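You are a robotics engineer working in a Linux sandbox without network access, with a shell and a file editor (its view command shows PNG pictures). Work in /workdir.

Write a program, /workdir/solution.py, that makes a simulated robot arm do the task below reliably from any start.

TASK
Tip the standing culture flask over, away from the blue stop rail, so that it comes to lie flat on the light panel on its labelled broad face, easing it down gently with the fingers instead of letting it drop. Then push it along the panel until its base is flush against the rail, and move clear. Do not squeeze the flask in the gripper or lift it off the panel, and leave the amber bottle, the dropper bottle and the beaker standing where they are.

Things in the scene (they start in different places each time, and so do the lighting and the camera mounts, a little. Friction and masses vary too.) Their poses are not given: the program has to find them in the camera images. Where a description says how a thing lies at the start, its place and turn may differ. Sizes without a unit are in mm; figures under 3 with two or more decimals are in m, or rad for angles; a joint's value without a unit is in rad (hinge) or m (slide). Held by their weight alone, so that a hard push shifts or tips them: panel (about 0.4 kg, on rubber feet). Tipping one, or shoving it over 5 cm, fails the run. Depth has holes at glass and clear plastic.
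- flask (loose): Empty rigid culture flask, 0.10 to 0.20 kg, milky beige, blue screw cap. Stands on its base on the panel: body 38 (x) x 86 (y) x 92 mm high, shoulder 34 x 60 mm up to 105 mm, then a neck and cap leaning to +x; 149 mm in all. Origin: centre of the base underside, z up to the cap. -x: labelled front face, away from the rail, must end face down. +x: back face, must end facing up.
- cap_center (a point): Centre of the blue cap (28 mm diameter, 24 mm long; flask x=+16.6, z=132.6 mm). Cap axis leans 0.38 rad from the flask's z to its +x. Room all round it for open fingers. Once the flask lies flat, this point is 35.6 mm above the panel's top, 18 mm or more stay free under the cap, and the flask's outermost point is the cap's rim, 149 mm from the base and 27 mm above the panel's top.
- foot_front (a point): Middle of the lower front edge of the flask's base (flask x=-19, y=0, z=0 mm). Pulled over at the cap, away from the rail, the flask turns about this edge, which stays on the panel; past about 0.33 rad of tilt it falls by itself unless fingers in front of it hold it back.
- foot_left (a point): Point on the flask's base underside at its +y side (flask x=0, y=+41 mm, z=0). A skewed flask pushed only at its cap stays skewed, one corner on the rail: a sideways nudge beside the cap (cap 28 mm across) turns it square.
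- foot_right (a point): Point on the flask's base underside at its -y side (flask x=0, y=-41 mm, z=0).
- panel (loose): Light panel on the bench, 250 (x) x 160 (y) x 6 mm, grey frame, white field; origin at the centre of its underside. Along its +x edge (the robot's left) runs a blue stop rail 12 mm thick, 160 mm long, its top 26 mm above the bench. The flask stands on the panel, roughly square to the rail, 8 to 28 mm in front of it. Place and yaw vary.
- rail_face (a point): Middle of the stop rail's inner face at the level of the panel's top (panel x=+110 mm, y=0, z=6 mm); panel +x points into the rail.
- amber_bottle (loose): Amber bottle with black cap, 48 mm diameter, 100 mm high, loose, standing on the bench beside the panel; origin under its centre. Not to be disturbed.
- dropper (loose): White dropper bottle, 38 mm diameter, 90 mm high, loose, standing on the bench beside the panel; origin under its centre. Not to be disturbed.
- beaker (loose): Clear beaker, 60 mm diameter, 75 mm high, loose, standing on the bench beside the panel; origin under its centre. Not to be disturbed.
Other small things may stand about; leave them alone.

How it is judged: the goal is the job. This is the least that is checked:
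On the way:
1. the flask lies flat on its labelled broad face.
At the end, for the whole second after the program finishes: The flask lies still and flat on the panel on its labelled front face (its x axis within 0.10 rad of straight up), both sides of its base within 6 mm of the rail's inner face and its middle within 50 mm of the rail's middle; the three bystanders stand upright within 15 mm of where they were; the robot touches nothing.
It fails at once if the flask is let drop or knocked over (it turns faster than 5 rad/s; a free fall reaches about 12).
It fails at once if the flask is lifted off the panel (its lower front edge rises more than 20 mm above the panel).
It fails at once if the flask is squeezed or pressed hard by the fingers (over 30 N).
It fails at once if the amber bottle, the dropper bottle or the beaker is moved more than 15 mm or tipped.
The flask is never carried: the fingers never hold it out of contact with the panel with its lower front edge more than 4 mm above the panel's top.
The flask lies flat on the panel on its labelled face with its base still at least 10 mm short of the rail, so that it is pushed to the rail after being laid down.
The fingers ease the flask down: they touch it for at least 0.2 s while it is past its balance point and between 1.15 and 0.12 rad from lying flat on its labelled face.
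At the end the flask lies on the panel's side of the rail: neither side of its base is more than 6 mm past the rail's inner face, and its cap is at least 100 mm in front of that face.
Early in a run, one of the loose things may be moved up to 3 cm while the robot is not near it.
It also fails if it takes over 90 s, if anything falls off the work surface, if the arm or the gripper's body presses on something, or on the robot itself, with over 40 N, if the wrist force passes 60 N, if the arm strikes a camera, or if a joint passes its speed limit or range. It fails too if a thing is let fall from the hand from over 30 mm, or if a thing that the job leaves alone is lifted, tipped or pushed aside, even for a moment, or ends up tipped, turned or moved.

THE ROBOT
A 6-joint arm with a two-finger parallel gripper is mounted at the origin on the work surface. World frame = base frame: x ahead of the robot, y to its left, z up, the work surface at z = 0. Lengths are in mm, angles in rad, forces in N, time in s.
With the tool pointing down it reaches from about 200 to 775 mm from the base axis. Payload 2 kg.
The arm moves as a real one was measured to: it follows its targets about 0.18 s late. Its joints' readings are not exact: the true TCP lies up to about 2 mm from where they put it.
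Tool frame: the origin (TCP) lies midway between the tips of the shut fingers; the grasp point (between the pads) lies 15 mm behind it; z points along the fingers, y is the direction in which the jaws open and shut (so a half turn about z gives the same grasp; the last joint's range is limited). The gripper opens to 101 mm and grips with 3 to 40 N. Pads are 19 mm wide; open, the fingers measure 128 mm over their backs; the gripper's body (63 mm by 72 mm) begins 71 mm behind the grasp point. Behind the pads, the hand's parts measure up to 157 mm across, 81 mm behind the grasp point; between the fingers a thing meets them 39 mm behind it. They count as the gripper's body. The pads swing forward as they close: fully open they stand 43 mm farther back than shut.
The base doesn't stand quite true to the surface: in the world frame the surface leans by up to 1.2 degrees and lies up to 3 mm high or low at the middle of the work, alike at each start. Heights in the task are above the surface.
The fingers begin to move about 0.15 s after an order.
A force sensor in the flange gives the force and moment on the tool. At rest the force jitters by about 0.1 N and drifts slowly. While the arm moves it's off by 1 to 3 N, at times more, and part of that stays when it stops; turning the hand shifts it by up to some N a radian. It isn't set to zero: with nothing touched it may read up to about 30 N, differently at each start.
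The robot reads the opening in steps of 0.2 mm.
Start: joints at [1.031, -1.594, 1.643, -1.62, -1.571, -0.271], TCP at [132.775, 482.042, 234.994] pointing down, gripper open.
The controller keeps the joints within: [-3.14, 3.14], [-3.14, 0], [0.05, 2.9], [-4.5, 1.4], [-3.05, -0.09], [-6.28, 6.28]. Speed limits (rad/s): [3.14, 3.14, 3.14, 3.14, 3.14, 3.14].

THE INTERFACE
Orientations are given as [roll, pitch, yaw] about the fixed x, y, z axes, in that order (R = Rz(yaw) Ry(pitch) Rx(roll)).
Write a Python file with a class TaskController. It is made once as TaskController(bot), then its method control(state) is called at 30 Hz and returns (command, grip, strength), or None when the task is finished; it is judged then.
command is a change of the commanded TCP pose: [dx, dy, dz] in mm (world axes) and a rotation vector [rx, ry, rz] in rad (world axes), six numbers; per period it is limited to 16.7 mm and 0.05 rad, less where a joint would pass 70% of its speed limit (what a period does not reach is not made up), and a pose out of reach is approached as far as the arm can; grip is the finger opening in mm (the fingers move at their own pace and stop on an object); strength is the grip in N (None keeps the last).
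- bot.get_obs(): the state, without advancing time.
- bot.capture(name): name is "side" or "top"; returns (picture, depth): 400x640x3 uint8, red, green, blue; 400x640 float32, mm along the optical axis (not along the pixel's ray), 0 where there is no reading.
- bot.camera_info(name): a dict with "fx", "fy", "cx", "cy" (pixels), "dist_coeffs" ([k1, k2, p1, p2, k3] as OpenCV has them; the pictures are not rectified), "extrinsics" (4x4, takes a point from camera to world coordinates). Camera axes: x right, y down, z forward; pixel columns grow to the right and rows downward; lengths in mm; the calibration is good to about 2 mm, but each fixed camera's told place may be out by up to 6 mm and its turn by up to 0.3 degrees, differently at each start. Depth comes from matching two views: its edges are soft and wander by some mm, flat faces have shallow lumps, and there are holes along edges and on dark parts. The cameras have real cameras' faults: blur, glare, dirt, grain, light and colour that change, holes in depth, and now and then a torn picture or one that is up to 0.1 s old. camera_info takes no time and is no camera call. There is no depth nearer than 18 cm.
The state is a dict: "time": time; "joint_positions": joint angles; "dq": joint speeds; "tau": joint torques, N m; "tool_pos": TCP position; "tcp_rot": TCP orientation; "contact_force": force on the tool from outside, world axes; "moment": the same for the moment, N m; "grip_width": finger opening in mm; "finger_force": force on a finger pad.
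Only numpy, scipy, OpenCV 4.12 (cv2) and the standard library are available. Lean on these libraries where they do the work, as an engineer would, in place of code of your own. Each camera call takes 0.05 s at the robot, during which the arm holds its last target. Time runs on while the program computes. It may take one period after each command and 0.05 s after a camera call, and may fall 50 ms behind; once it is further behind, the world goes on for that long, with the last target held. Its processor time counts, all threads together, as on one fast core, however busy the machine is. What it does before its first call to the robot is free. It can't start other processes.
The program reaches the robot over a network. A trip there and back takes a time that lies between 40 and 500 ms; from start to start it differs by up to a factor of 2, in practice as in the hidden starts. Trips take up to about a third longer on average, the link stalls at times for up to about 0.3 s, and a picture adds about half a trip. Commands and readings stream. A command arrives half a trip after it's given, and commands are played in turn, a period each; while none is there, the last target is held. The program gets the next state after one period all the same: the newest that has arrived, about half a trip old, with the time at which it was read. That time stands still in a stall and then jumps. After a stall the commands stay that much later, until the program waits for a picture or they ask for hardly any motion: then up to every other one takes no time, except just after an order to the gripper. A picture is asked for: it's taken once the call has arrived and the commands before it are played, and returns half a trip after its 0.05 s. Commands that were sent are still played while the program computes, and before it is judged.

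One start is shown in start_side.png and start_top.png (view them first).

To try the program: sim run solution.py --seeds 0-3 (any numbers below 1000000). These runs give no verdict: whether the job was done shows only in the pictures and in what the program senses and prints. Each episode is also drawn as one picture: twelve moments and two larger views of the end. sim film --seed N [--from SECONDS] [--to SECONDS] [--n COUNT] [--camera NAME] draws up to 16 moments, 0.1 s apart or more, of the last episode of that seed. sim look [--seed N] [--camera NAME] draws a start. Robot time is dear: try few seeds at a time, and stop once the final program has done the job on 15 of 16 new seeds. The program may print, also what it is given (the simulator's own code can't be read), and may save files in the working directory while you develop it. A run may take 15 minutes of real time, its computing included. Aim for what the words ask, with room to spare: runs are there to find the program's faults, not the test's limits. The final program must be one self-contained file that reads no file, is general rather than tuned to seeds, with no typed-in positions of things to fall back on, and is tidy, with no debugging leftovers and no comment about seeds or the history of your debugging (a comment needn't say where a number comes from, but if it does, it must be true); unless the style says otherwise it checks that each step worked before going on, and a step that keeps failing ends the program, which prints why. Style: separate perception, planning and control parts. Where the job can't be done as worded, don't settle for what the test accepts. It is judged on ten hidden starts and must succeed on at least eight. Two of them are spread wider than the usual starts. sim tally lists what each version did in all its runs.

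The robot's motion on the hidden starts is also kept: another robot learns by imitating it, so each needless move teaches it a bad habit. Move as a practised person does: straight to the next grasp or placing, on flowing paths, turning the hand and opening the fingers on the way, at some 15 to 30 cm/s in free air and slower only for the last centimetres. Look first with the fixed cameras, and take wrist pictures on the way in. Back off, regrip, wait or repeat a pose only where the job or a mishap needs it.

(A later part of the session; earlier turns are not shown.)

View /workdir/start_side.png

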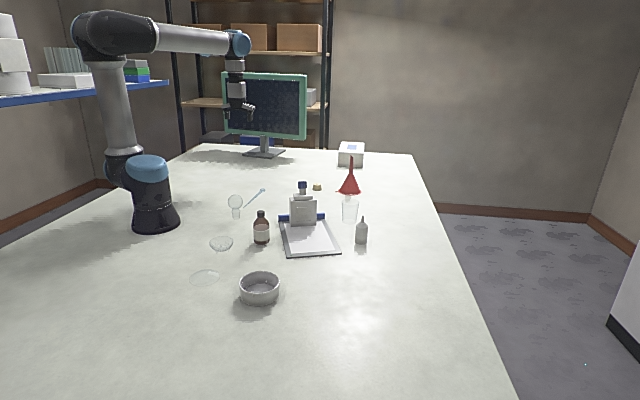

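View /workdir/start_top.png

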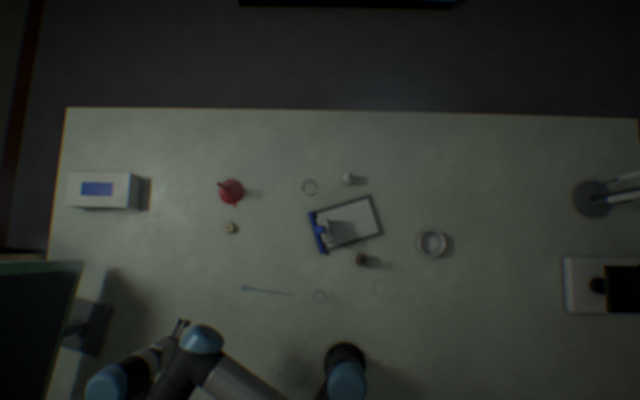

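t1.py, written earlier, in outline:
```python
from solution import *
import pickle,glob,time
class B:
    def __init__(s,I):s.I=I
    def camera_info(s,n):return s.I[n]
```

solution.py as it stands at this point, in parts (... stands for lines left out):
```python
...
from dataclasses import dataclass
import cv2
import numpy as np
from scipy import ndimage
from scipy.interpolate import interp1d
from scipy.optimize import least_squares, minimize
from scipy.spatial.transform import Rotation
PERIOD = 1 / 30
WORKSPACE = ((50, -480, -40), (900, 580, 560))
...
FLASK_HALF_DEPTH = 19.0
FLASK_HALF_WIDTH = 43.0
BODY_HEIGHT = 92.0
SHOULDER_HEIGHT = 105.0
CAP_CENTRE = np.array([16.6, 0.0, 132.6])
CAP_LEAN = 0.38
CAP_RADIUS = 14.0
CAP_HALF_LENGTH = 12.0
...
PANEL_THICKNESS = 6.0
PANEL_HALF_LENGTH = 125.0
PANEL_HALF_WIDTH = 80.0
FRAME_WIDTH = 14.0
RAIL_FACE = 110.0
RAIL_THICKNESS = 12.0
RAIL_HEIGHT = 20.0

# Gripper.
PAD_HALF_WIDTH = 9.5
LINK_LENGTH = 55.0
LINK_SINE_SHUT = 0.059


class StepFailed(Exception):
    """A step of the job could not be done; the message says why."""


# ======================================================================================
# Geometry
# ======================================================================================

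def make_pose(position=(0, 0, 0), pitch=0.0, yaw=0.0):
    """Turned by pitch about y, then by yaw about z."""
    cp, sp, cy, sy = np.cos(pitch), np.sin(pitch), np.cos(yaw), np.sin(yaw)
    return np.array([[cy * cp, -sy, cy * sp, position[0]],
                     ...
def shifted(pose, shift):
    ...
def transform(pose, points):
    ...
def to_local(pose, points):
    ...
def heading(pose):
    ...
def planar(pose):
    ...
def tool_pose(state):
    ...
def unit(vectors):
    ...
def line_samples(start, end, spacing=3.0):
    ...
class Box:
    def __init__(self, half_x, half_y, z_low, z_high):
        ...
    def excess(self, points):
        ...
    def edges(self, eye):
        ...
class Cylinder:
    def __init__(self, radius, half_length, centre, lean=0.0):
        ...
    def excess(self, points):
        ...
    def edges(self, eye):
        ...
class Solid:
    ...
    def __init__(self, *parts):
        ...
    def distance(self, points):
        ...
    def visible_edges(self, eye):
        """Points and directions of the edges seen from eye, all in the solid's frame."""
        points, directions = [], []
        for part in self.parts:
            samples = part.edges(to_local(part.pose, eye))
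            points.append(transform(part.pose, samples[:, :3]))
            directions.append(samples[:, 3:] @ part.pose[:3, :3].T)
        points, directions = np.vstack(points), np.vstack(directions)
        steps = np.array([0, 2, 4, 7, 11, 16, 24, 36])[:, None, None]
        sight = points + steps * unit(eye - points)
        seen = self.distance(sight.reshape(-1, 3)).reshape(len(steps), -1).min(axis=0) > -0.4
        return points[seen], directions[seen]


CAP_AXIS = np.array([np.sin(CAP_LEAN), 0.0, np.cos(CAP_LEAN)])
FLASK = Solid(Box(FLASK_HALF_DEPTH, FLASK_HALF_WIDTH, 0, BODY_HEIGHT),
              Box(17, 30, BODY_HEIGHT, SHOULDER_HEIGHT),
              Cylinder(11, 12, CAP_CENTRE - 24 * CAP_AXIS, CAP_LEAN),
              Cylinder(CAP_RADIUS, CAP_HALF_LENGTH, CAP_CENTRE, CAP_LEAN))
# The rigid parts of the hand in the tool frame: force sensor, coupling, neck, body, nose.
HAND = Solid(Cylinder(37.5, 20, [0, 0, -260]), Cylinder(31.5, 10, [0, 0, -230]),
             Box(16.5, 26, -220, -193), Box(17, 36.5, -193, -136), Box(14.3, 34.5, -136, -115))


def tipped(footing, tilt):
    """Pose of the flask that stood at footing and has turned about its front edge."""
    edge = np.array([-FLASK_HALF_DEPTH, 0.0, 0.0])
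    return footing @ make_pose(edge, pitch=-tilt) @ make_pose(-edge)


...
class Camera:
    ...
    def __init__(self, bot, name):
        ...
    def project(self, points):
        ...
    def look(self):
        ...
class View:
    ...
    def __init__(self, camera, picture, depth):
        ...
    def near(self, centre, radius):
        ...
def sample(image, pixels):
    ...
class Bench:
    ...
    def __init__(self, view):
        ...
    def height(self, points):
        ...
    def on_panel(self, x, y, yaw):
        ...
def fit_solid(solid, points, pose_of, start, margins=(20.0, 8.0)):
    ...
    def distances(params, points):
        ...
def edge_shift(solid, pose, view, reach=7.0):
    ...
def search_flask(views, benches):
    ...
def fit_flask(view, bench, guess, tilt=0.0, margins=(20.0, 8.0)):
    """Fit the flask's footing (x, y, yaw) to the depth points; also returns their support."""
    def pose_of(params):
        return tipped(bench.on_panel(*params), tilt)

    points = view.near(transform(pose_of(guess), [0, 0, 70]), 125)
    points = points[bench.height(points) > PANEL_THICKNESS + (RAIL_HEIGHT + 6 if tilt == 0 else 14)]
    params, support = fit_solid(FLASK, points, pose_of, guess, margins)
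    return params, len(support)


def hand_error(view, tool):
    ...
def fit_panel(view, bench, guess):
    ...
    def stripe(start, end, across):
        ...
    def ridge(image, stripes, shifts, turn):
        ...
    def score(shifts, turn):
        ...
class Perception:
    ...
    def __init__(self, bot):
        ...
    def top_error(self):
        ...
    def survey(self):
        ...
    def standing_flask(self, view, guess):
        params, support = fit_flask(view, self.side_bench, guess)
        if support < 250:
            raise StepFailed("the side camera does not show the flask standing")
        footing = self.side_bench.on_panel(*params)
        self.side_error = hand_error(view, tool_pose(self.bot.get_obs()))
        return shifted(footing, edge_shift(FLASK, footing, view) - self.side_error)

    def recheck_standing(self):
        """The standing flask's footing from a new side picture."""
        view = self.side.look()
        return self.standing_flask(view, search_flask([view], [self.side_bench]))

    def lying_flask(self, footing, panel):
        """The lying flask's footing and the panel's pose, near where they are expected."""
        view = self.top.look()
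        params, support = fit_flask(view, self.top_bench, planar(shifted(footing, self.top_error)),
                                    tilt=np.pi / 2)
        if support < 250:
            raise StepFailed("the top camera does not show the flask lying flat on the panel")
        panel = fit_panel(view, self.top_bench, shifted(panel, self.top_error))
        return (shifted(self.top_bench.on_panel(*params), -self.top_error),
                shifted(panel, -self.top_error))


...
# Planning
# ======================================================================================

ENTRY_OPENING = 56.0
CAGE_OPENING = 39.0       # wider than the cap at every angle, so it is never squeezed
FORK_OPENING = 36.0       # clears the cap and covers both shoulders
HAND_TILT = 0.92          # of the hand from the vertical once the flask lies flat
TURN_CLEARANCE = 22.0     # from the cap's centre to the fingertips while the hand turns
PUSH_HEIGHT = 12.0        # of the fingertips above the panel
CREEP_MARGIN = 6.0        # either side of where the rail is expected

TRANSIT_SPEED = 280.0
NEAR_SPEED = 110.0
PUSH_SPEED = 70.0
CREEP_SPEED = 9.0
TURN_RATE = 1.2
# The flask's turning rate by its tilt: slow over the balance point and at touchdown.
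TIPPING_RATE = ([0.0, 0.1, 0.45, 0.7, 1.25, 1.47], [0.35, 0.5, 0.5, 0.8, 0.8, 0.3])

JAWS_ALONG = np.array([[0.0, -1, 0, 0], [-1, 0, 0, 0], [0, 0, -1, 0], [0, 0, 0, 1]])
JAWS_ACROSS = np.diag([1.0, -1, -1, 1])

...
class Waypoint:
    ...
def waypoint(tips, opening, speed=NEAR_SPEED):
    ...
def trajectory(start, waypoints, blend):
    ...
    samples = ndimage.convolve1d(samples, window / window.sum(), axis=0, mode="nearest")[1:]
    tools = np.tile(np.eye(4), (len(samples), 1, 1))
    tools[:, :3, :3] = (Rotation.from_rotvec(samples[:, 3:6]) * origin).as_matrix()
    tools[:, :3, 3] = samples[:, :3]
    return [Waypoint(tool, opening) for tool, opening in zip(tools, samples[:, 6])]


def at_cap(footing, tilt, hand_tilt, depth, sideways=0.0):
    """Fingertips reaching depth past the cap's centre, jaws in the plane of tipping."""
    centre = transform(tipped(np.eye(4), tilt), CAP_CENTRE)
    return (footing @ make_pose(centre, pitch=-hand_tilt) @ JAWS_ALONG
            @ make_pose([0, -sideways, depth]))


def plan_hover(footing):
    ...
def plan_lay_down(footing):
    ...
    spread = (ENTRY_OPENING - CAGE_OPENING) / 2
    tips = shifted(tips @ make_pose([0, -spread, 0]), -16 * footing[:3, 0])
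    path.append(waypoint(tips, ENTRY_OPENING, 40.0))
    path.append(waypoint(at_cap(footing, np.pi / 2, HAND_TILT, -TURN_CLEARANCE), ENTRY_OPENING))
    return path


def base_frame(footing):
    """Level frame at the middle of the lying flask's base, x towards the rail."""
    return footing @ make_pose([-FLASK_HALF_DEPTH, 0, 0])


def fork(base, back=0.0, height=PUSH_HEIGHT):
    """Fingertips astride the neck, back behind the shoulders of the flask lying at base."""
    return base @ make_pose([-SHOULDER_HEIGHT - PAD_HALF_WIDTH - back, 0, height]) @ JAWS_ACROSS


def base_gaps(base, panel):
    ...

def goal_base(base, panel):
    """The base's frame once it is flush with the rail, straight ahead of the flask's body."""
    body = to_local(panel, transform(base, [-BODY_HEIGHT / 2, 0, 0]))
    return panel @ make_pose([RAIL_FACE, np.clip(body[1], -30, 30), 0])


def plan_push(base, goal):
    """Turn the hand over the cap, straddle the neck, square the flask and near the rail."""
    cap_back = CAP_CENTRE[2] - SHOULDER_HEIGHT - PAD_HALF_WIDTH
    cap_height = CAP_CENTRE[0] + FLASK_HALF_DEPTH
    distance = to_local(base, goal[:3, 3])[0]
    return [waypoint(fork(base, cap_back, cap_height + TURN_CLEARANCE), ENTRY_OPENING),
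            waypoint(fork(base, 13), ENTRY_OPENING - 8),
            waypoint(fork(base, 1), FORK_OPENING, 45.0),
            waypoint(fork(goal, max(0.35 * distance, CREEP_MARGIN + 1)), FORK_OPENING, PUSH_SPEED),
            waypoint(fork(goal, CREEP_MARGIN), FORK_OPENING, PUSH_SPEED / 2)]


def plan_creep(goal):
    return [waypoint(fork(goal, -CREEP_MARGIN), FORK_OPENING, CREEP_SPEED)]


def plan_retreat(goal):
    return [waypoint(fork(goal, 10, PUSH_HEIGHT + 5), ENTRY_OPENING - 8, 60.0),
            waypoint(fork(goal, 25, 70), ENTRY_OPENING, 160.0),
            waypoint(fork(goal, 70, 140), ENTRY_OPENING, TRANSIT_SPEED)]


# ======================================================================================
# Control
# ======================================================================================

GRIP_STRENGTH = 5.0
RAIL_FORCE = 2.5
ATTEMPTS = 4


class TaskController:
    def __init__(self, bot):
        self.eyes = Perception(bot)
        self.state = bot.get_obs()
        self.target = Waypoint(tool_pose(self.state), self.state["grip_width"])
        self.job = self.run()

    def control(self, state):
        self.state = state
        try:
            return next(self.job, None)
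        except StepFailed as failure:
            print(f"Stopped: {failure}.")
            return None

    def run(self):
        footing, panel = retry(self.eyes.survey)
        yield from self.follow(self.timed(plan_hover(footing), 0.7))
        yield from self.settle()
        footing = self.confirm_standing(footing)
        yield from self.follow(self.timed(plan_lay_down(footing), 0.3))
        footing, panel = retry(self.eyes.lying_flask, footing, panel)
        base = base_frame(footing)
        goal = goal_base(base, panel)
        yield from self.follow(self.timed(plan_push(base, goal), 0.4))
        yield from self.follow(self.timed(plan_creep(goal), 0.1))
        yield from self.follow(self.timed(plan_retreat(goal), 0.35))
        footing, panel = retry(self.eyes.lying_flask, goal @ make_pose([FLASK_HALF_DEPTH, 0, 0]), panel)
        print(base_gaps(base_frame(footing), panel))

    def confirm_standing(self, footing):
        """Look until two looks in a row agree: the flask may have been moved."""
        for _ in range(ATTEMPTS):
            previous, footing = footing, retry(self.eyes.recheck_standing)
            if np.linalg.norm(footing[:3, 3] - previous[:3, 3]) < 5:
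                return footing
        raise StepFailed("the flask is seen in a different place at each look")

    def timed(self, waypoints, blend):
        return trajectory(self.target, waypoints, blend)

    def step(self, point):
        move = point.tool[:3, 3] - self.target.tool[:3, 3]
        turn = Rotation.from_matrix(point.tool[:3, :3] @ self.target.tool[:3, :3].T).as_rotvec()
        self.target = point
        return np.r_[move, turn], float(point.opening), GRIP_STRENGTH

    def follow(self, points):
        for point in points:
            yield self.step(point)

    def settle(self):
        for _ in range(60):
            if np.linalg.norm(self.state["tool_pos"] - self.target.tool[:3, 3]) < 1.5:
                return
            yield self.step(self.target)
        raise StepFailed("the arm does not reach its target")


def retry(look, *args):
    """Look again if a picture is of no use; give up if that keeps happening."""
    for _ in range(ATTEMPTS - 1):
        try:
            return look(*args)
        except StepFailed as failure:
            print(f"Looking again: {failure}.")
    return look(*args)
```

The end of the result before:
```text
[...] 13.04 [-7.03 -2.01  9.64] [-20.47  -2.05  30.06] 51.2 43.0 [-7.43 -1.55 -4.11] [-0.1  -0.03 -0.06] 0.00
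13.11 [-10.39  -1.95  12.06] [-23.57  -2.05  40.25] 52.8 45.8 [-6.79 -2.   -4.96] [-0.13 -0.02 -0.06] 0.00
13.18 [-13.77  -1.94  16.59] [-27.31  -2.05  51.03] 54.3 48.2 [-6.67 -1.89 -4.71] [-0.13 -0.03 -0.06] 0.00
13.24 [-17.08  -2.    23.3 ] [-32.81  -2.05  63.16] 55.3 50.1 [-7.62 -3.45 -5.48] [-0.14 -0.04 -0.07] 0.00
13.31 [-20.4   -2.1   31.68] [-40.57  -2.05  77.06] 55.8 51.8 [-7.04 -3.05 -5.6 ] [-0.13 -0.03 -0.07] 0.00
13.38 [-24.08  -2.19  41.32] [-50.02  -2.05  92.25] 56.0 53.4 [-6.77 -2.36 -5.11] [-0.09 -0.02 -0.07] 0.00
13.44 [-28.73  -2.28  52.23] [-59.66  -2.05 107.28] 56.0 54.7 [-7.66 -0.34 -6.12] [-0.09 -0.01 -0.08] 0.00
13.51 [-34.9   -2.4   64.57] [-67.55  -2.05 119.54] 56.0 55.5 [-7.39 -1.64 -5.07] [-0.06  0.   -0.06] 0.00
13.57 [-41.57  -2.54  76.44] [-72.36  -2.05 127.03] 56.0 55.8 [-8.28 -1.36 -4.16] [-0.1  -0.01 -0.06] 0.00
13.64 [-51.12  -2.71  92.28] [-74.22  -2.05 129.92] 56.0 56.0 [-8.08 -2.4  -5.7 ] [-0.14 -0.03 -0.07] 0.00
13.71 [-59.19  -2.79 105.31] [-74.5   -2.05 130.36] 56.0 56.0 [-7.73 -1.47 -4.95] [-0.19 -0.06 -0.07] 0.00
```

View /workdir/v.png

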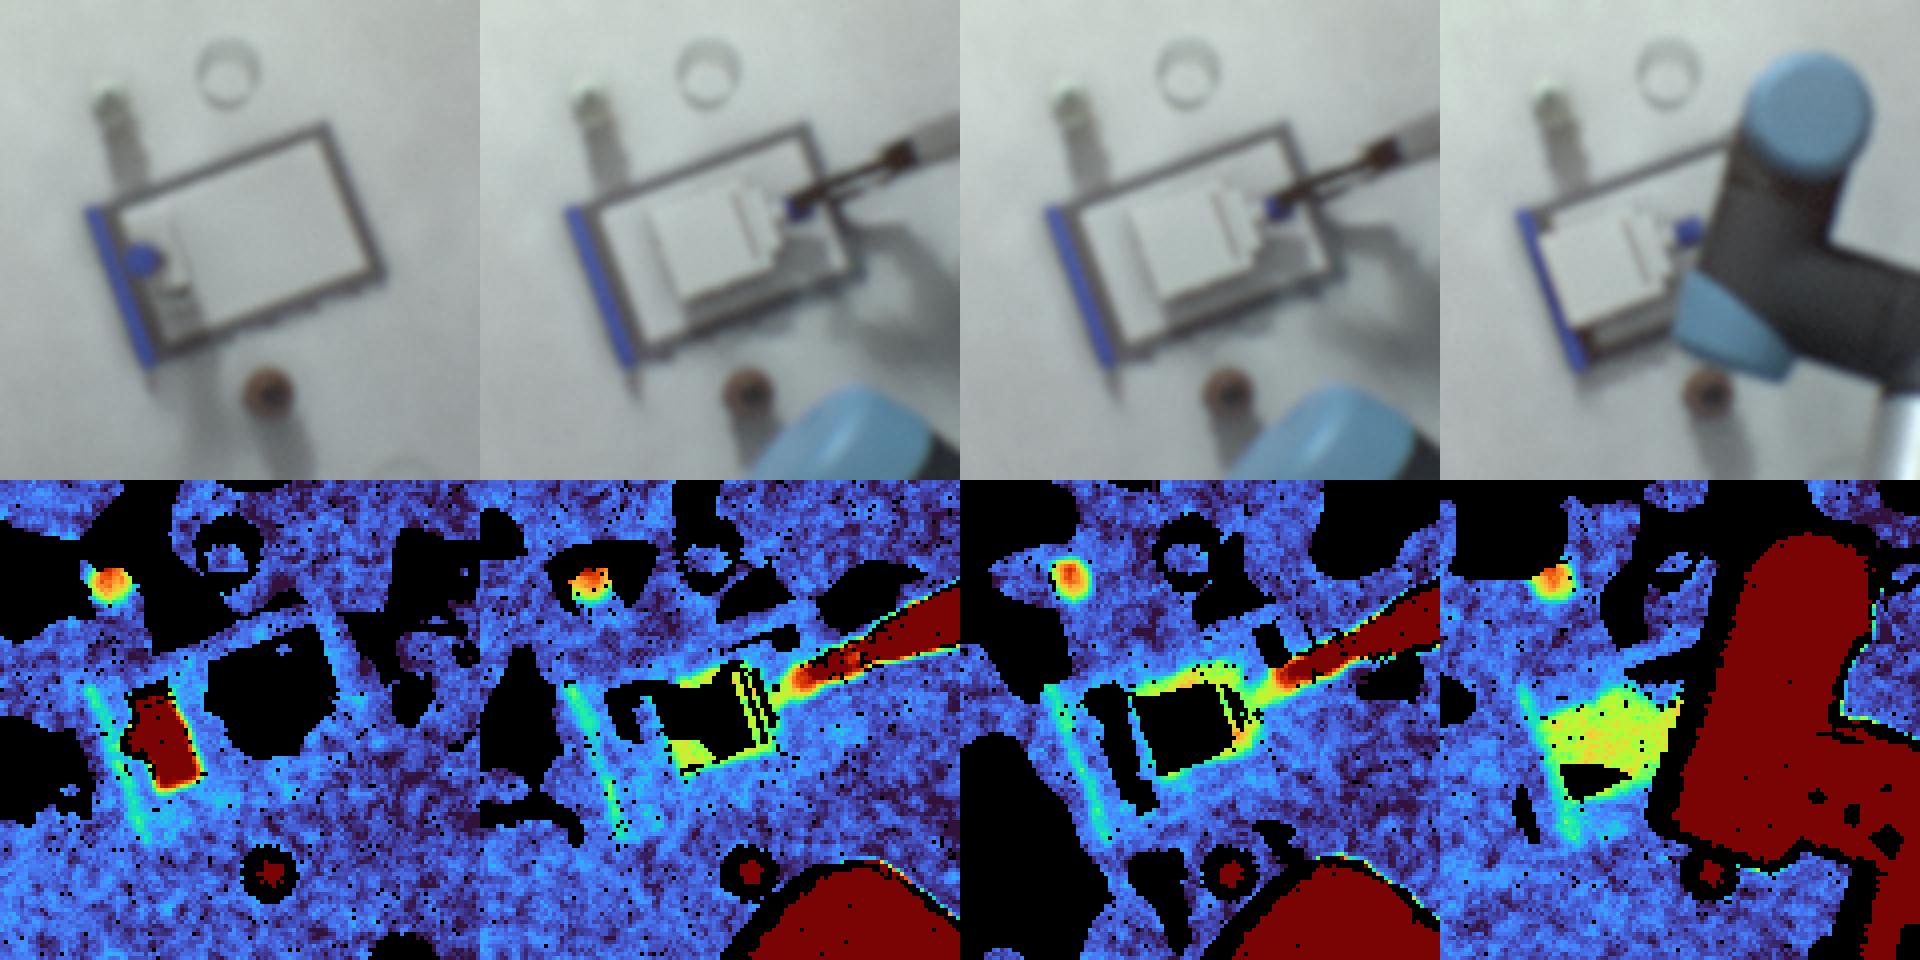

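```bash
cd /workdir; for s in $(seq 11 33); do sim look --seed $s --camera top; done | tail -2; python3 - <<'E'
import cv2,glob,numpy as np
T=[]
for i in range(1,25):
    im=cv2.imread(f'pics/look_{i}.png');
    if i==1:print(im.shape)
    im=cv2.resize(im,(640,400))[110:330,220:460].astype(float);im=np.clip(im*160/np.median(im),0,255).astype(np.uint8);im=cv2.resize(im,None,fx=1.33,fy=1.33)
    cv2.putText(im,str(i+9),(5,20),0,.6,(0,0,255),2);T.append(im)
cv2.imwrite('v.png',np.vstack([np.hstack(T[i:i+6]) for i in range(0,24,6)]))
E
```

View /workdir/v.png

```text
picture: /workdir/pics/look_23.png
picture: /workdir/pics/look_24.png
(400, 640, 3)
```

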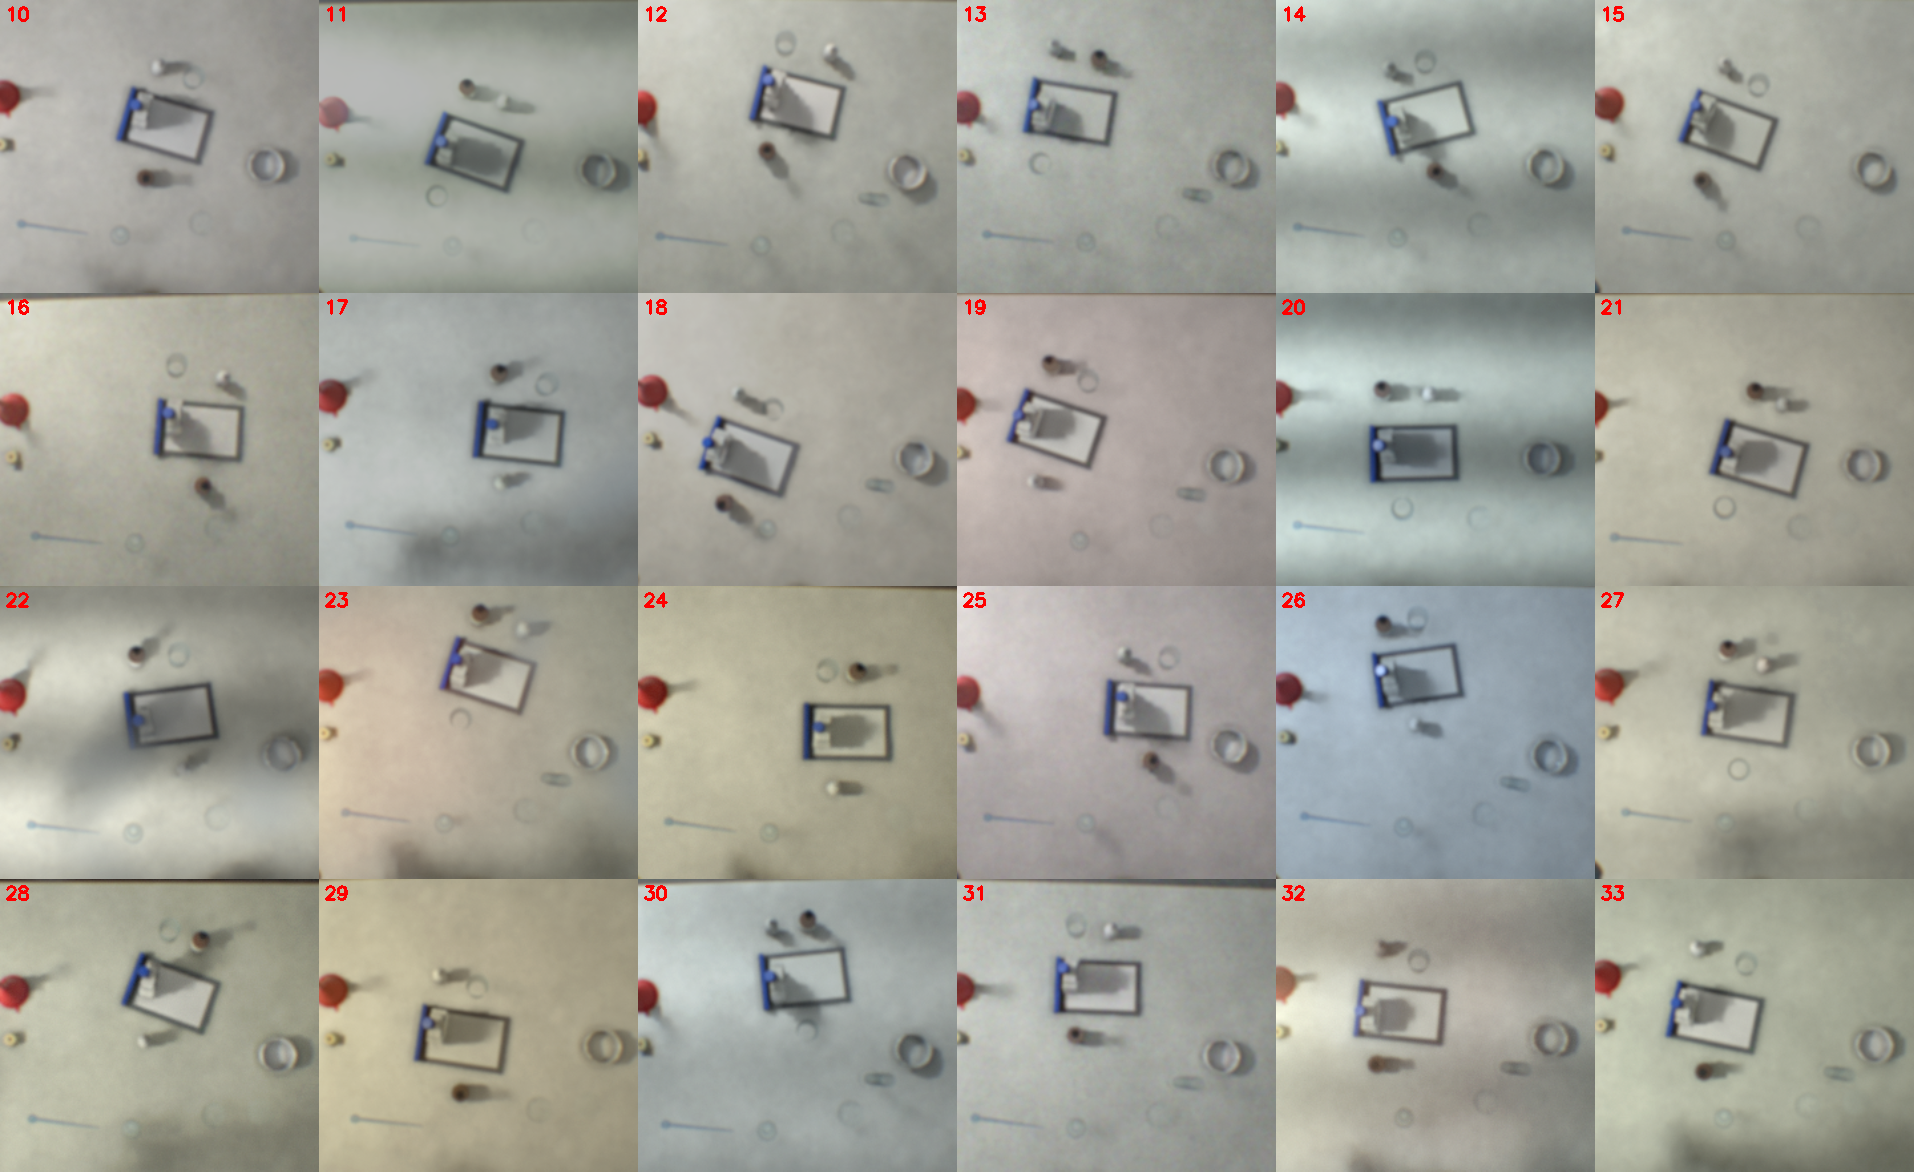

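```bash
cd /workdir; python3 - <<'E'
s=open('solution.py').read()
def rep(a,b):
    global s
    assert s.count(a)==1,a
    s=s.replace(a,b)
rep('''LINK_SINE_SHUT = 0.059
''','''LINK_SINE_SHUT = 0.059

# Arm.
SHOULDER_JOINT = np.array([0.0, 0.0, 162.5])
WRIST_SIDE_OFFSET = 133.3
WRIST_LINK = 99.7
WRIST_TO_TIPS = 382.0
EASY_REACH = 775.0        # from the shoulder to the first wrist joint, elbow still well bent
''')
rep("PANEL_THICKNESS + (RAIL_HEIGHT + 6 if tilt == 0 else 14)]","PANEL_THICKNESS + RAIL_HEIGHT + 5]")
rep('''        if support < 250:
            raise StepFailed("the top''','''        if support < 90:
            raise StepFailed("the top''')
a=s.index("def at_cap(");b=s.index("def base_frame(")
s=s[:a]+'''def arm_stretch(tool):
    """Distance from the shoulder to the first wrist joint with the hand at tool."""
    wrist = transform(tool, [0, 0, -WRIST_TO_TIPS])
    azimuth = np.arctan2(wrist[1], wrist[0]) - np.arcsin(WRIST_SIDE_OFFSET / np.hypot(*wrist[:2]))
    elbow_axis = np.array([-np.sin(azimuth), np.cos(azimuth), 0])
    link = unit(np.cross(elbow_axis, tool[:3, 2]))
    return np.linalg.norm(wrist - WRIST_SIDE_OFFSET * elbow_axis + WRIST_LINK * link - SHOULDER_JOINT)


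def at_cap(footing, tilt, depth, rearward=0.0, lean=0.0):
    """Fingertips reaching depth past the centre of the cap of the flask tipped by tilt.

    The jaws open in the plane of tipping. The hand tilts with the flask, though less far, and
    may lean about the jaws' axis, which keeps the pads in their planes."""
    share = tilt / (np.pi / 2)
    centre = transform(tipped(np.eye(4), tilt), CAP_CENTRE)
    rim = CAP_HALF_LENGTH * 2 / 3
    return (footing @ make_pose(centre, pitch=-HAND_TILT * share) @ JAWS_ALONG
            @ make_pose([0, -rearward, -rim], pitch=lean * share) @ make_pose([0, 0, rim + depth]))


def choose_lean(footing):
    """The least lean towards the robot that keeps the end of the arc within easy reach."""
    for lean in np.arange(0, MAX_LEAN, 0.05):
        if arm_stretch(at_cap(footing, np.pi / 2, -TURN_CLEARANCE, lean=lean)) < EASY_REACH:
            return lean
    raise StepFailed("the flask is too far away to be laid down")


def plan_hover(footing):
    return [waypoint(at_cap(footing, 0, -HOVER_CLEARANCE), ENTRY_OPENING, TRANSIT_SPEED)]


def plan_lay_down(footing):
    """Down around the cap, along its arc about the flask's front edge, and out from under it."""
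    lean = choose_lean(footing)
    first_depth, last_depth = CAGE_DEPTHS
    path = [waypoint(at_cap(footing, 0, -26), ENTRY_OPENING),
            waypoint(at_cap(footing, 0, first_depth), ENTRY_OPENING - 6)]
    for share in np.linspace(0, 1, 41)[1:]:
        tilt = share * np.pi / 2
        opening = np.interp(tilt, [0, 0.12], [ENTRY_OPENING - 6, CAGE_OPENING])
        # Past the balance point the cap rests on the front pad, not midway between the pads.
        skew = tilt - CAP_LEAN - HAND_TILT * share
        half_cap = CAP_RADIUS * np.cos(skew) + CAP_HALF_LENGTH * abs(np.sin(skew))
        rearward = (opening / 2 - half_cap) * np.interp(tilt, [0.3, 0.7], [0, 1])
        tips = at_cap(footing, tilt, first_depth + (last_depth - first_depth) * share, rearward, lean)
        path.append(waypoint(tips, opening, CAP_CENTRE[2] * np.interp(tilt, *TIPPING_RATE)))
    # The front finger leaves level with the panel, so its slope sets down a cap still on it.
    spread = (ENTRY_OPENING - CAGE_OPENING) / 2
    tips = shifted(tips @ make_pose([0, -spread, 0]), -16 * footing[:3, 0])
    path.append(waypoint(tips, ENTRY_OPENING, 40.0))
    path.append(waypoint(at_cap(footing, np.pi / 2, -TURN_CLEARANCE, lean=lean), ENTRY_OPENING))
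    return path


def plan_second_try(footing):
    """From the end of the arc back over a flask that still stands, rising well in front of it."""
    hover, = plan_hover(footing)
    return [Waypoint(shifted(hover.tool, -110 * footing[:3, 0]), ENTRY_OPENING, TRANSIT_SPEED), hover]


'''+s[b:]
rep("np.clip(body[1], -30, 30)","np.clip(body[1], -OFF_CENTRE, OFF_CENTRE)")
a=s.index("def plan_push(");b=s.index("# Control\n")
s=s[:a]+'''def plan_push(base, goal):
    """Turn the hand over the cap, straddle the neck, square the flask and feel for the rail."""
    cap_back = CAP_CENTRE[2] - SHOULDER_HEIGHT - PAD_HALF_WIDTH
    cap_height = CAP_CENTRE[0] + FLASK_HALF_DEPTH
    path = [waypoint(fork(base, cap_back, cap_height + TURN_CLEARANCE), ENTRY_OPENING,
                     TRANSIT_SPEED),
            waypoint(fork(base, 14), ENTRY_OPENING - 8),
            waypoint(fork(base, 2), FORK_OPENING, 45.0)]
    if to_local(base, goal[:3, 3])[0] > 2 * CREEP_MARGIN:
        path.append(waypoint(fork(goal, 2 * CREEP_MARGIN), FORK_OPENING, PUSH_SPEED))
        path.append(waypoint(fork(goal, CREEP_MARGIN), FORK_OPENING, PUSH_SPEED / 2))
    return path + [waypoint(fork(goal, -CREEP_MARGIN), FORK_OPENING, CREEP_SPEED)]


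def plan_retreat(goal):
    """Off the shoulders, up past the cap and out of the top camera's way."""
    return [waypoint(fork(goal, 14, PUSH_HEIGHT + 5), ENTRY_OPENING - 8),
            waypoint(fork(goal, 28, 70), ENTRY_OPENING, 180.0),
            waypoint(fork(goal, 75, 140), ENTRY_OPENING, TRANSIT_SPEED)]


# ======================================================================================
'''+s[b:]
rep('''TURN_CLEARANCE =''','''MAX_LEAN = 0.75
HOVER_CLEARANCE = 42.0    # from the cap's centre to the fingertips for the last look
CAGE_DEPTHS = (11.0, 5.0)  # of the fingertips past the cap's centre, standing and lying
TURN_CLEARANCE =''')
rep("CREEP_MARGIN = 6.0        # either side of where the rail is expected","CREEP_MARGIN = 7.0        # either side of where the rail is expected\nOFF_CENTRE = 36.0         # the farthest from the rail's middle that the flask is left")
rep("CREEP_SPEED = 9.0","CREEP_SPEED = 10.0")
rep("TURN_RATE = 1.2","TURN_RATE = 1.35")
rep('''def base_frame(footing):
    """Level frame at the middle of the lying flask's base, x towards the rail."""
    return footing @ make_pose([-FLASK_HALF_DEPTH, 0, 0])


''','')
rep('''def tipped(''','''def front_edge(footing):
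    """Level frame on the flask's lower front edge, x towards the rail.

    Once the flask lies flat, its base stands upright on this edge."""
    return footing @ make_pose([-FLASK_HALF_DEPTH, 0, 0])


def tipped(''')
rep('''    edge = np.array([-FLASK_HALF_DEPTH, 0.0, 0.0])
    return footing @ make_pose(edge, pitch=-tilt) @ make_pose(-edge)''','''    return front_edge(footing) @ make_pose(pitch=-tilt) @ make_pose([FLASK_HALF_DEPTH, 0, 0])''')
rep('''    def lying_flask(self, footing, panel):
        """The lying flask's footing and the panel's pose, near where they are expected."""
        view = self.top.look()
        params, support = fit_flask(view, self.top_bench, planar(shifted(footing, self.top_error)),
                                    tilt=np.pi / 2)''','''    def lying_flask(self, base, panel):
        """The frame at the lying flask's base and the panel's pose, near the expected ones."""
        view = self.top.look()
        footing = shifted(base, self.top_error) @ make_pose([FLASK_HALF_DEPTH, 0, 0])
        params, support = fit_flask(view, self.top_bench, planar(footing), tilt=np.pi / 2)''')
rep('''        return (shifted(self.top_bench.on_panel(*params), -self.top_error),
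                shifted(panel, -self.top_error))''','''        base = front_edge(self.top_bench.on_panel(*params))
        return shifted(base, -self.top_error), shifted(panel, -self.top_error)''')
a=s.index("GRIP_STRENGTH =")
s=s[:a]+'''GRIP_STRENGTH = 5.0
HARD_PRESS = 20.0
RAIL_FORCE_RISE = 0.25    # on a pad, over what it takes to slide the flask
FLUSH_GAP = 5.0
LOOKS = 4
TRIES = 3


def retry(look, *args):
    """Look again if a picture is of no use; give up if that keeps happening."""
    for _ in range(LOOKS - 1):
        try:
            return look(*args)
        except StepFailed as failure:
            print(f"Looking again: {failure}.")
    return look(*args)


class TaskController:
    """Runs the job as a generator that yields one command per period."""

    def __init__(self, bot):
        self.eyes = Perception(bot)
        self.state = bot.get_obs()
        self.target = Waypoint(tool_pose(self.state), self.state["grip_width"])
        self.job = self.run()

    def control(self, state):
        self.state = state
        try:
            return next(self.job, None)
        except StepFailed as failure:
            print(f"Stopped: {failure}.")
            return None

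    def run(self):
        footing, panel = retry(self.eyes.survey)
        yield from self.move(plan_hover(footing), blend=0.7)
        base, panel = yield from self.lay_down(footing, panel)
        yield from self.push_to_rail(base, panel)
        print("Done: the flask lies flat against the rail.")

    def lay_down(self, footing, panel):
        for _ in range(TRIES):
            yield from self.settle()
            footing = self.confirm_standing(footing)
            yield from self.move(plan_lay_down(footing), blend=0.3)
            try:
                return retry(self.eyes.lying_flask, front_edge(footing), panel)
            except StepFailed as failure:
                print(f"Trying again: {failure}.")
            yield from self.move(plan_second_try(footing), blend=0.5)
        raise StepFailed("the flask could not be laid down")

    def confirm_standing(self, footing):
        """Look until two looks in a row agree, as the flask may have been moved."""
        for _ in range(LOOKS):
            previous, footing = footing, retry(self.eyes.recheck_standing)
            if np.linalg.norm(footing[:3, 3] - previous[:3, 3]) < 5:
                return footing
        raise StepFailed("the flask is seen in a different place at each look")

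    def push_to_rail(self, base, panel):
        for _ in range(TRIES):
            goal = goal_base(base, panel)
            yield from self.push_until_stopped(plan_push(base, goal), goal)
            yield from self.move(plan_retreat(goal), blend=0.25)
            yield from self.settle(tolerance=10.0)
            # One picture can overstate the gap, so it takes two to call for another push.
            for _ in range(2):
                base, panel = retry(self.eyes.lying_flask, goal, panel)
                if base_gaps(base, panel).max() < FLUSH_GAP:
                    return
        raise StepFailed("the flask's base does not come flush against the rail")

    def push_until_stopped(self, waypoints, goal):
        """Follow the push until, near the rail, the pads feel more than sliding friction."""
        sliding = []
        for point in trajectory(self.target, waypoints, blend=0.4):
            force = self.state["finger_force"]
            to_go = -to_local(fork(goal), self.state["tool_pos"])[0]
            if to_go < 2 * CREEP_MARGIN and len(sliding) > 4:
                if force > np.median(sliding[-20:]) + RAIL_FORCE_RISE:
                    return
            if force > 0.03:
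                sliding.append(force)
            yield self.step(point)

    def move(self, waypoints, blend):
        for point in trajectory(self.target, waypoints, blend):
            yield self.step(point)

    def settle(self, tolerance=1.5):
        for _ in range(round(3 / PERIOD)):
            if np.linalg.norm(self.state["tool_pos"] - self.target.tool[:3, 3]) < tolerance:
                return
            yield self.step(self.target)
        raise StepFailed("the arm does not reach its target")

    def step(self, point):
        """The command that takes the target to point."""
        if self.state["finger_force"] > HARD_PRESS:
            raise StepFailed("a finger presses hard on something")
        move = point.tool[:3, 3] - self.target.tool[:3, 3]
        turn = Rotation.from_matrix(point.tool[:3, :3] @ self.target.tool[:3, :3].T).as_rotvec()
        self.target = point
        return np.r_[move, turn], float(point.opening), GRIP_STRENGTH
'''
open('solution.py','w').write(s)
E
cat > kin.py <<'E'
from solution import *
np.set_printoptions(precision=2,suppress=True,linewidth=200)
d=[162.5,0,0,133.3,99.7,99.6];a=[0,-425,-392.2,0,0,0];al=[np.pi/2,0,0,np.pi/2,-np.pi/2,0]
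def fk(q,L=282.,all=False):
    T=make_pose(yaw=np.pi);Ts=[]
    for i in range(6):
        c,s=np.cos(al[i]),np.sin(al[i]);T=T@make_pose([0,0,d[i]],yaw=q[i])@np.array([[1,0,0,a[i]],[0,c,-s,0],[0,s,c,0],[0,0,0,1]]);Ts.append(T)
    return Ts if all else T@make_pose([0,0,L])
q0=np.array([1.030692,-1.5939,1.6434,-1.6203,-1.5708,-0.271308])
T=fk(q0,0);print(T,T[2,3]-234.99)
L=T[2,3]-234.99;T0=tool_pose(dict(tool_pos=[132.78,482.04,234.99],tcp_rot=[np.pi,0,1.302]));X=np.linalg.inv(fk(q0,L))@T0;print(X)
print(arm_stretch(T0),np.linalg.norm(fk(q0,all=True)[2][:3,3]-SHOULDER_JOINT))
def ik(T,q):
    for i in range(6):
        Ts=fk(q,all=True);C=Ts[-1]@make_pose([0,0,L])@X;F=[np.eye(4)]+Ts[:5]
        J=np.array([np.r_[np.cross(f[:3,2],C[:3,3]-f[:3,3]),f[:3,2]] for f in F]).T
        e=np.r_[T[:3,3]-C[:3,3],Rotation.from_matrix(T[:3,:3]@C[:3,:3].T).as_rotvec()];q=q+np.linalg.solve(J,e)
        if abs(e).max()<1e-3:break
    return q
for x,y,yaw in[(486,86,1.91),(630,-20,2.0),(680,-50,2.1),(600,50,1.8),(650,0,1.57),(420,150,1.05),(420,-50,1.05),(680,150,1.05),(420,150,2.1)]:
    fo=make_pose([x,y,3],yaw=yaw);b=front_edge(fo);g=b@make_pose([55,0,0]);st=Waypoint(T0,100);q=q0;Q=[q];zmin=[];
    for pl,bl in((plan_hover(fo),.7),(plan_lay_down(fo),.3),(plan_push(b,g),.4),(plan_retreat(g),.25)):
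        tr=trajectory(st,pl,bl);st=tr[-1]
        for p in tr:q=ik(p.tool,q);Q.append(q);zmin.append(min(t[2,3] for t in fk(q,all=True)[2:]))
    Q=np.array(Q);print(x,y,yaw,'lean',choose_lean(fo),'vmax',abs(np.diff(Q,axis=0)).max(0)*30,Q.min(0),Q.max(0),round(min(zmin)))
E
python3 kin.py
```

```text
[[  0.96  -0.27   0.   133.33]
 [ -0.27  -0.96   0.   481.59]
 [  0.    -0.    -1.   468.38]
 [  0.     0.     0.     1.  ]] 233.39097025588842
[[-0.    1.   -0.   -0.65]
 [-1.   -0.    0.   -0.28]
 [ 0.    0.    1.   -0.  ]
 [ 0.    0.    0.    1.  ]]
593.831032866615 557.0127576254811
486 86 1.91 lean 0.0 vmax [0.67 0.49 0.74 1.   0.45 0.94] [-0.66 -1.78  1.32 -2.22 -1.57 -2.27] [ 1.03 -0.88  2.03 -1.18 -1.11 -0.27] 177
630 -20 2.0 lean 0.4 vmax [0.66 0.5  0.91 1.09 0.58 0.89] [-0.74 -1.75  0.69 -2.07 -1.57 -2.41] [ 1.03 -0.57  1.85 -1.05 -0.86 -0.27] 167
680 -50 2.1 lean 0.7000000000000001 vmax [0.65 0.64 1.15 1.18 0.65 0.83] [-0.77 -1.74  0.18 -1.99 -1.57 -2.51] [ 1.03 -0.32  1.83 -0.89 -0.66 -0.27] 147
600 50 1.8 lean 0.0 vmax [0.64 0.49 0.84 1.08 0.51 0.92] [-0.65 -1.72  0.94 -2.13 -1.57 -2.16] [ 1.03 -0.68  1.83 -1.07 -1.03 -0.27] 177
650 0 1.57 lean 0.0 vmax [0.64 0.45 0.79 1.02 0.55 0.86] [-0.75 -1.72  0.97 -2.09 -1.57 -2.  ] [ 1.03 -0.71  1.82 -1.17 -0.94 -0.18] 177
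420 150 1.05 lean 0.0 vmax [0.87 0.54 0.35 0.82 0.6  1.01] [-1.27 -2.06  1.64 -2.24 -1.57 -1.4 ] [ 1.03 -1.59  2.56 -1.58 -0.92  0.59] 177
420 -50 1.05 lean 0.0 vmax [0.82 0.44 0.44 0.72 0.42 0.74] [-1.4  -1.97  1.64 -2.24 -1.57 -1.89] [ 1.03 -1.37  2.33 -1.51 -1.02  0.12] 177
680 150 1.05 lean 0.0 vmax [0.58 0.46 0.6  0.6  0.71 0.88] [-0.7  -1.63  1.16 -2.27 -1.57 -1.25] [ 1.03 -1.06  2.08 -1.62 -0.67  0.57] 177
420 150 2.1 lean 0.0 vmax [0.68 0.5  0.71 0.97 0.42 0.97] [-0.53 -1.79  1.44 -2.24 -1.57 -2.34] [ 1.03 -0.95  2.15 -1.21 -1.16 -0.27] 177
```

```bash
cd /workdir; sed -i 's/WRIST_TO_TIPS = 382.0/WRIST_TO_TIPS = 333.0/; s/force sensor, coupling, neck, body, nose/wrist end, coupling, neck, body, nose/' solution.py; python3 kin.py | tail -10
cat > st.py <<'E'
from t1 import *
import sys,os
fs=sorted(glob.glob('data/r_*.pkl'),key=os.path.getmtime)[-int(sys.argv[1]):]
for f in fs:
    D=pickle.load(open(f,'rb'));res=D['res'];log=D['log']
    lf=[r for r in res if r[0]=='lying_flask'];rc=[r for r in res if r[0]=='recheck_standing']
    if not lf: print(f,'no lying');continue
    fo=rc[-1][1];base,pa=lf[0][1];goal=goal_base(base,pa)
    t=np.array([l[0]['time'] for l in log]);F=np.array([l[0]['finger_force'] for l in log]);P=np.array([l[0]['tool_pos'] for l in log])
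    tl=D['caps'][lf[0][4]-1][2]['time']
    tilt=np.array([np.arccos(-tool_pose(l[0])[2,2]) for l in log])
    m=(t<tl)&(F>0.02);i=np.where(m)[0]
    e=Waypoint(plan_lay_down(fo)[-3].tool,0).tool
    td=to_local(fo,P[i[-1]])-to_local(fo,e[:3,3])
    low=(t<tl)&(tilt>0.35)&(np.arange(len(t))<=i[-1])
    k=np.where((t>tl)&(F>0.02))[0]
    first=-to_local(fork(base),P[k[0]])[0];togo=-to_local(fork(goal),P)[:,0]
    sl=np.median(F[k]);h=k[(F[k]>sl+.25)&(togo[k]<14)]
    rel=np.linalg.inv(front_edge(fo))@base;fp=np.linalg.inv(pa)@fo
    print(f[7:-4],'onpanel',planar(fp),'slid',planar(rel),'Fmax %.2f'%F[t<tl].max(),'contact %.2f'%(F[low]>.02).mean(),'touchdown',td[[0,2]],'shoulder %.1f'%first,'slide %.2f peak %.2f'%(sl,F[k].max()),
      'rail',togo[h[:1]],'end %.1f'%togo[k].min(),'gaps',base_gaps(*lf[-1][1]),'final',planar(np.linalg.inv(pa)@lf[-1][1][1]),len(D['caps']))
E
cat solution.py tail.py > dev.py; sim run dev.py --seeds 10-14; python3 st.py 5
```

```text
557.2219267001531 557.0127576254811
486 86 1.91 lean 0.0 vmax [0.67 0.49 0.74 1.   0.45 0.94] [-0.66 -1.78  1.32 -2.22 -1.57 -2.27] [ 1.03 -0.88  2.03 -1.18 -1.11 -0.27] 177
630 -20 2.0 lean 0.30000000000000004 vmax [0.66 0.55 0.97 1.14 0.55 0.93] [-0.71 -1.75  0.56 -2.07 -1.57 -2.41] [ 1.03 -0.5   1.85 -0.95 -0.94 -0.27] 171
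680 -50 2.1 lean 0.65 vmax [ 0.65  8.44 17.88  9.04  0.64  0.84] [-0.76 -1.74 -1.34 -1.81 -1.57 -2.51] [ 1.03  0.35  1.83 -0.5  -0.7  -0.27] 151
600 50 1.8 lean 0.0 vmax [0.64 0.49 0.84 1.08 0.51 0.92] [-0.65 -1.72  0.94 -2.13 -1.57 -2.16] [ 1.03 -0.68  1.83 -1.07 -1.03 -0.27] 177
650 0 1.57 lean 0.0 vmax [0.64 0.45 0.79 1.02 0.55 0.86] [-0.75 -1.72  0.97 -2.09 -1.57 -2.  ] [ 1.03 -0.71  1.82 -1.17 -0.94 -0.18] 177
420 150 1.05 lean 0.0 vmax [0.87 0.54 0.35 0.82 0.6  1.01] [-1.27 -2.06  1.64 -2.24 -1.57 -1.4 ] [ 1.03 -1.59  2.56 -1.58 -0.92  0.59] 177
420 -50 1.05 lean 0.0 vmax [0.82 0.44 0.44 0.72 0.42 0.74] [-1.4  -1.97  1.64 -2.24 -1.57 -1.89] [ 1.03 -1.37  2.33 -1.51 -1.02  0.12] 177
680 150 1.05 lean 0.0 vmax [0.58 0.46 0.6  0.6  0.71 0.88] [-0.7  -1.63  1.16 -2.27 -1.57 -1.25] [ 1.03 -1.06  2.08 -1.62 -0.67  0.57] 177
420 150 2.1 lean 0.0 vmax [0.68 0.5  0.71 0.97 0.42 0.97] [-0.53 -1.79  1.44 -2.24 -1.57 -2.34] [ 1.03 -0.95  2.15 -1.21 -1.16 -0.27] 177
seed 10: ran (15.0 s, 0.37 s of it while the program computed)
  peaks (forces smoothed over 0.04 s; joint_speed as a share of its limit): {'wrist_N': 1.95, 'joint_speed': 0.24}
  printed:
      0.39 survey [[574.8, 46.4, 0.7, 1.376], [540.4, -23.1, 0.1, 1.306]] [0.9 3.8 7.9] [ 2.8 -2.4 -2.2]
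      3.95 recheck_standing [[576.4, 45.5, 2.1, 1.376]] [-0.5  4.4  6.4] [ 1.4 -1.9 -3.7]
      8.03 lying_flask [[568.1, 24.6, 2.0, 1.418], [542.2, -23.6, 1.6, 1.304]] [-0.5  4.4  6.4] [ 1.4 -1.9 -3.7]
      13.67 lying_flask [[588.1, 80.8, 2.5, 1.317], [542.8, -18.9, 1.6, 1.318]] [-0.5  4.4  6.4] [ 1.4 -1.9 -3.7]
    Done: the flask lies flat against the rail.
      key 6538_9953
seed 11: ran (14.78 s, 0.38 s of it while the program computed)
  peaks (forces smoothed over 0.04 s; joint_speed as a share of its limit): {'wrist_N': 3.15, 'joint_speed': 0.22}
  printed:
      0.47 survey [[502.3, 104.1, 2.1, 1.164], [494.1, 32.2, 1.8, 1.223]] [ 0.  -4.3  7.1] [-6.6 -3.   5. ]
      3.48 recheck_standing [[503.8, 102.6, 2.3, 1.124]] [-1.1 -2.4  6.9] [-7.7 -1.1  4.8]
      7.53 lying_flask [[485.0, 87.8, 2.3, 1.249], [494.7, 29.3, 1.9, 1.227]] [-1.1 -2.4  6.9] [-7.7 -1.1  4.8]
      13.44 lying_flask [[506.0, 146.0, 2.5, 1.198], [496.2, 34.4, 1.9, 1.211]] [-1.1 -2.4  6.9] [-7.7 -1.1  4.8]
    Done: the flask lies flat against the rail.
      key 6435_10162
seed 12: ran (16.17 s, 0.43 s of it while the program computed)
  peaks (forces smoothed over 0.04 s; joint_speed as a share of its limit): {'wrist_N': 2.39, 'joint_speed': 0.23}
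  printed:
      0.47 survey [[660.6, 65.9, 2.0, 1.222], [631.2, -5.1, 1.2, 1.333]] [-9.   0.3  1.9] [ 0.4  1.1 -1. ]
      4.33 recheck_standing [[658.1, 61.2, 2.1, 1.244]] [-7.   4.2  1.8] [ 2.5  5.  -1.1]
      4.59 recheck_standing [[658.6, 59.9, 2.1, 1.269]] [-7.3  5.4  1.9] [ 2.1  6.1 -1.1]
      8.66 lying_flask [[654.2, 36.8, 1.8, 1.27], [629.3, -10.2, 1.3, 1.336]] [-7.3  5.4  1.9] [ 2.1  6.1 -1.1]
      14.82 lying_flask [[660.6, 96.0, 2.5, 1.352], [629.6, -6.8, 1.3, 1.335]] [-7.3  5.4  1.9] [ 2.1  6.1 -1.1]
    Done: the flask lies flat against the rail.
      key 6197_9953
seed 13: ran (15.17 s, 0.38 s of it while the program computed)
  peaks (forces smoothed over 0.04 s; joint_speed as a share of its limit): {'wrist_N': 2.51, 'joint_speed': 0.2}
  printed:
      0.43 survey [[589.6, 208.0, 0.8, 1.284], [594.3, 136.3, 0.2, 1.392]] [0.  0.6 6.1] [9.2 2.  3.3]
      3.45 recheck_standing [[590.7, 207.2, 1.9, 1.307]] [-0.9  1.6  4.9] [8.2 3.  2.2]
      7.60 lying_flask [[584.2, 185.7, 1.8, 1.312], [595.0, 134.5, 1.4, 1.401]] [-0.9  1.6  4.9] [8.2 3.  2.2]
      13.83 lying_flask [[592.2, 252.4, 2.3, 1.421], [594.5, 139.8, 1.4, 1.349]] [-0.9  1.6  4.9] [8.2 3.  2.2]
    Done: the flask lies flat against the rail.
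      key 6232_10076
seed 14: ran (14.2 s, 0.38 s of it while the program computed)
  peaks (forces smoothed over 0.04 s; joint_speed as a share of its limit): {'wrist_N': 2.38, 'joint_speed': 0.32}
  printed:
      0.38 survey [[545.3, 95.6, 5.2, 1.9], [567.7, 24.2, 4.7, 1.848]] [-3.  -4.8 -4.4] [-2.1  1.9 -0.6]
      3.44 recheck_standing [[545.2, 95.0, 3.8, 1.914]] [-3.3 -3.8 -3. ] [-2.4  2.9  0.8]
      7.46 lying_flask [[552.8, 76.3, 3.6, 1.928], [568.1, 23.0, 3.3, 1.853]] [-3.3 -3.8 -3. ] [-2.4  2.9  0.8]
      12.88 lying_flask [[538.7, 129.8, 4.0, 1.85], [568.1, 27.2, 3.3, 1.848]] [-3.3 -3.8 -3. ] [-2.4  2.9  0.8]
    Done: the flask lies flat against the rail.
      key 6279_10171
seed 10 drawn, picture: /workdir/pics/film_11_10.png
seed 11 drawn, picture: /workdir/pics/film_11_11.png
seed 12 drawn, picture: /workdir/pics/film_11_12.png
seed 13 drawn, picture: /workdir/pics/film_11_13.png
seed 14 drawn, picture: /workdir/pics/film_11_14.png
5 run
6435_10162 onpanel [72.05 16.17 -0.1 ] slid [-2.46 10.56  0.12] Fmax 0.23 contact 1.00 touchdown [0.75 3.75] shoulder 1.9 slide 0.54 peak 1.41 rail [-2.6] end -4.5 gaps [1.58 2.71] final [ 5.36  0.33 -0.02] 5
6538_9953 onpanel [ 75.72 -14.75   0.07] slid [-3.16  4.06  0.04] Fmax 0.63 contact 1.00 touchdown [0.53 3.42] shoulder -2.5 slide 0.24 peak 0.96 rail [-0.99] end -2.6 gaps [2.02 2.06] final [4.66 0.65 0.01] 5
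6232_10076 onpanel [70.96 16.64 -0.09] slid [-3.49  0.57  0.  ] Fmax 0.33 contact 1.00 touchdown [2.96 8.23] shoulder -3.4 slide 0.29 peak 1.35 rail [-4.17] end -6.0 gaps [ 3.79 -2.39] final [ 5.19  1.46 -0.05] 5
6197_9953 onpanel [ 75.   -12.16  -0.07] slid [-4.35 -2.66  0.  ] Fmax 0.32 contact 1.00 touchdown [1.24 4.44] shoulder -6.3 slide 0.29 peak 1.22 rail [-5.61] end -6.4 gaps [3.54 2.1 ] final [ 3.44  0.45 -0.  ] 6
6279_10171 onpanel [75.55  2.04  0.06] slid [-1.24 -0.87  0.01] Fmax 0.34 contact 1.00 touchdown [0.52 3.49] shoulder 9.6 slide 0.46 peak 1.30 rail [-0.04] end -1.7 gaps [3.32 3.18] final [ 4.04 -1.08 -0.  ] 5
```

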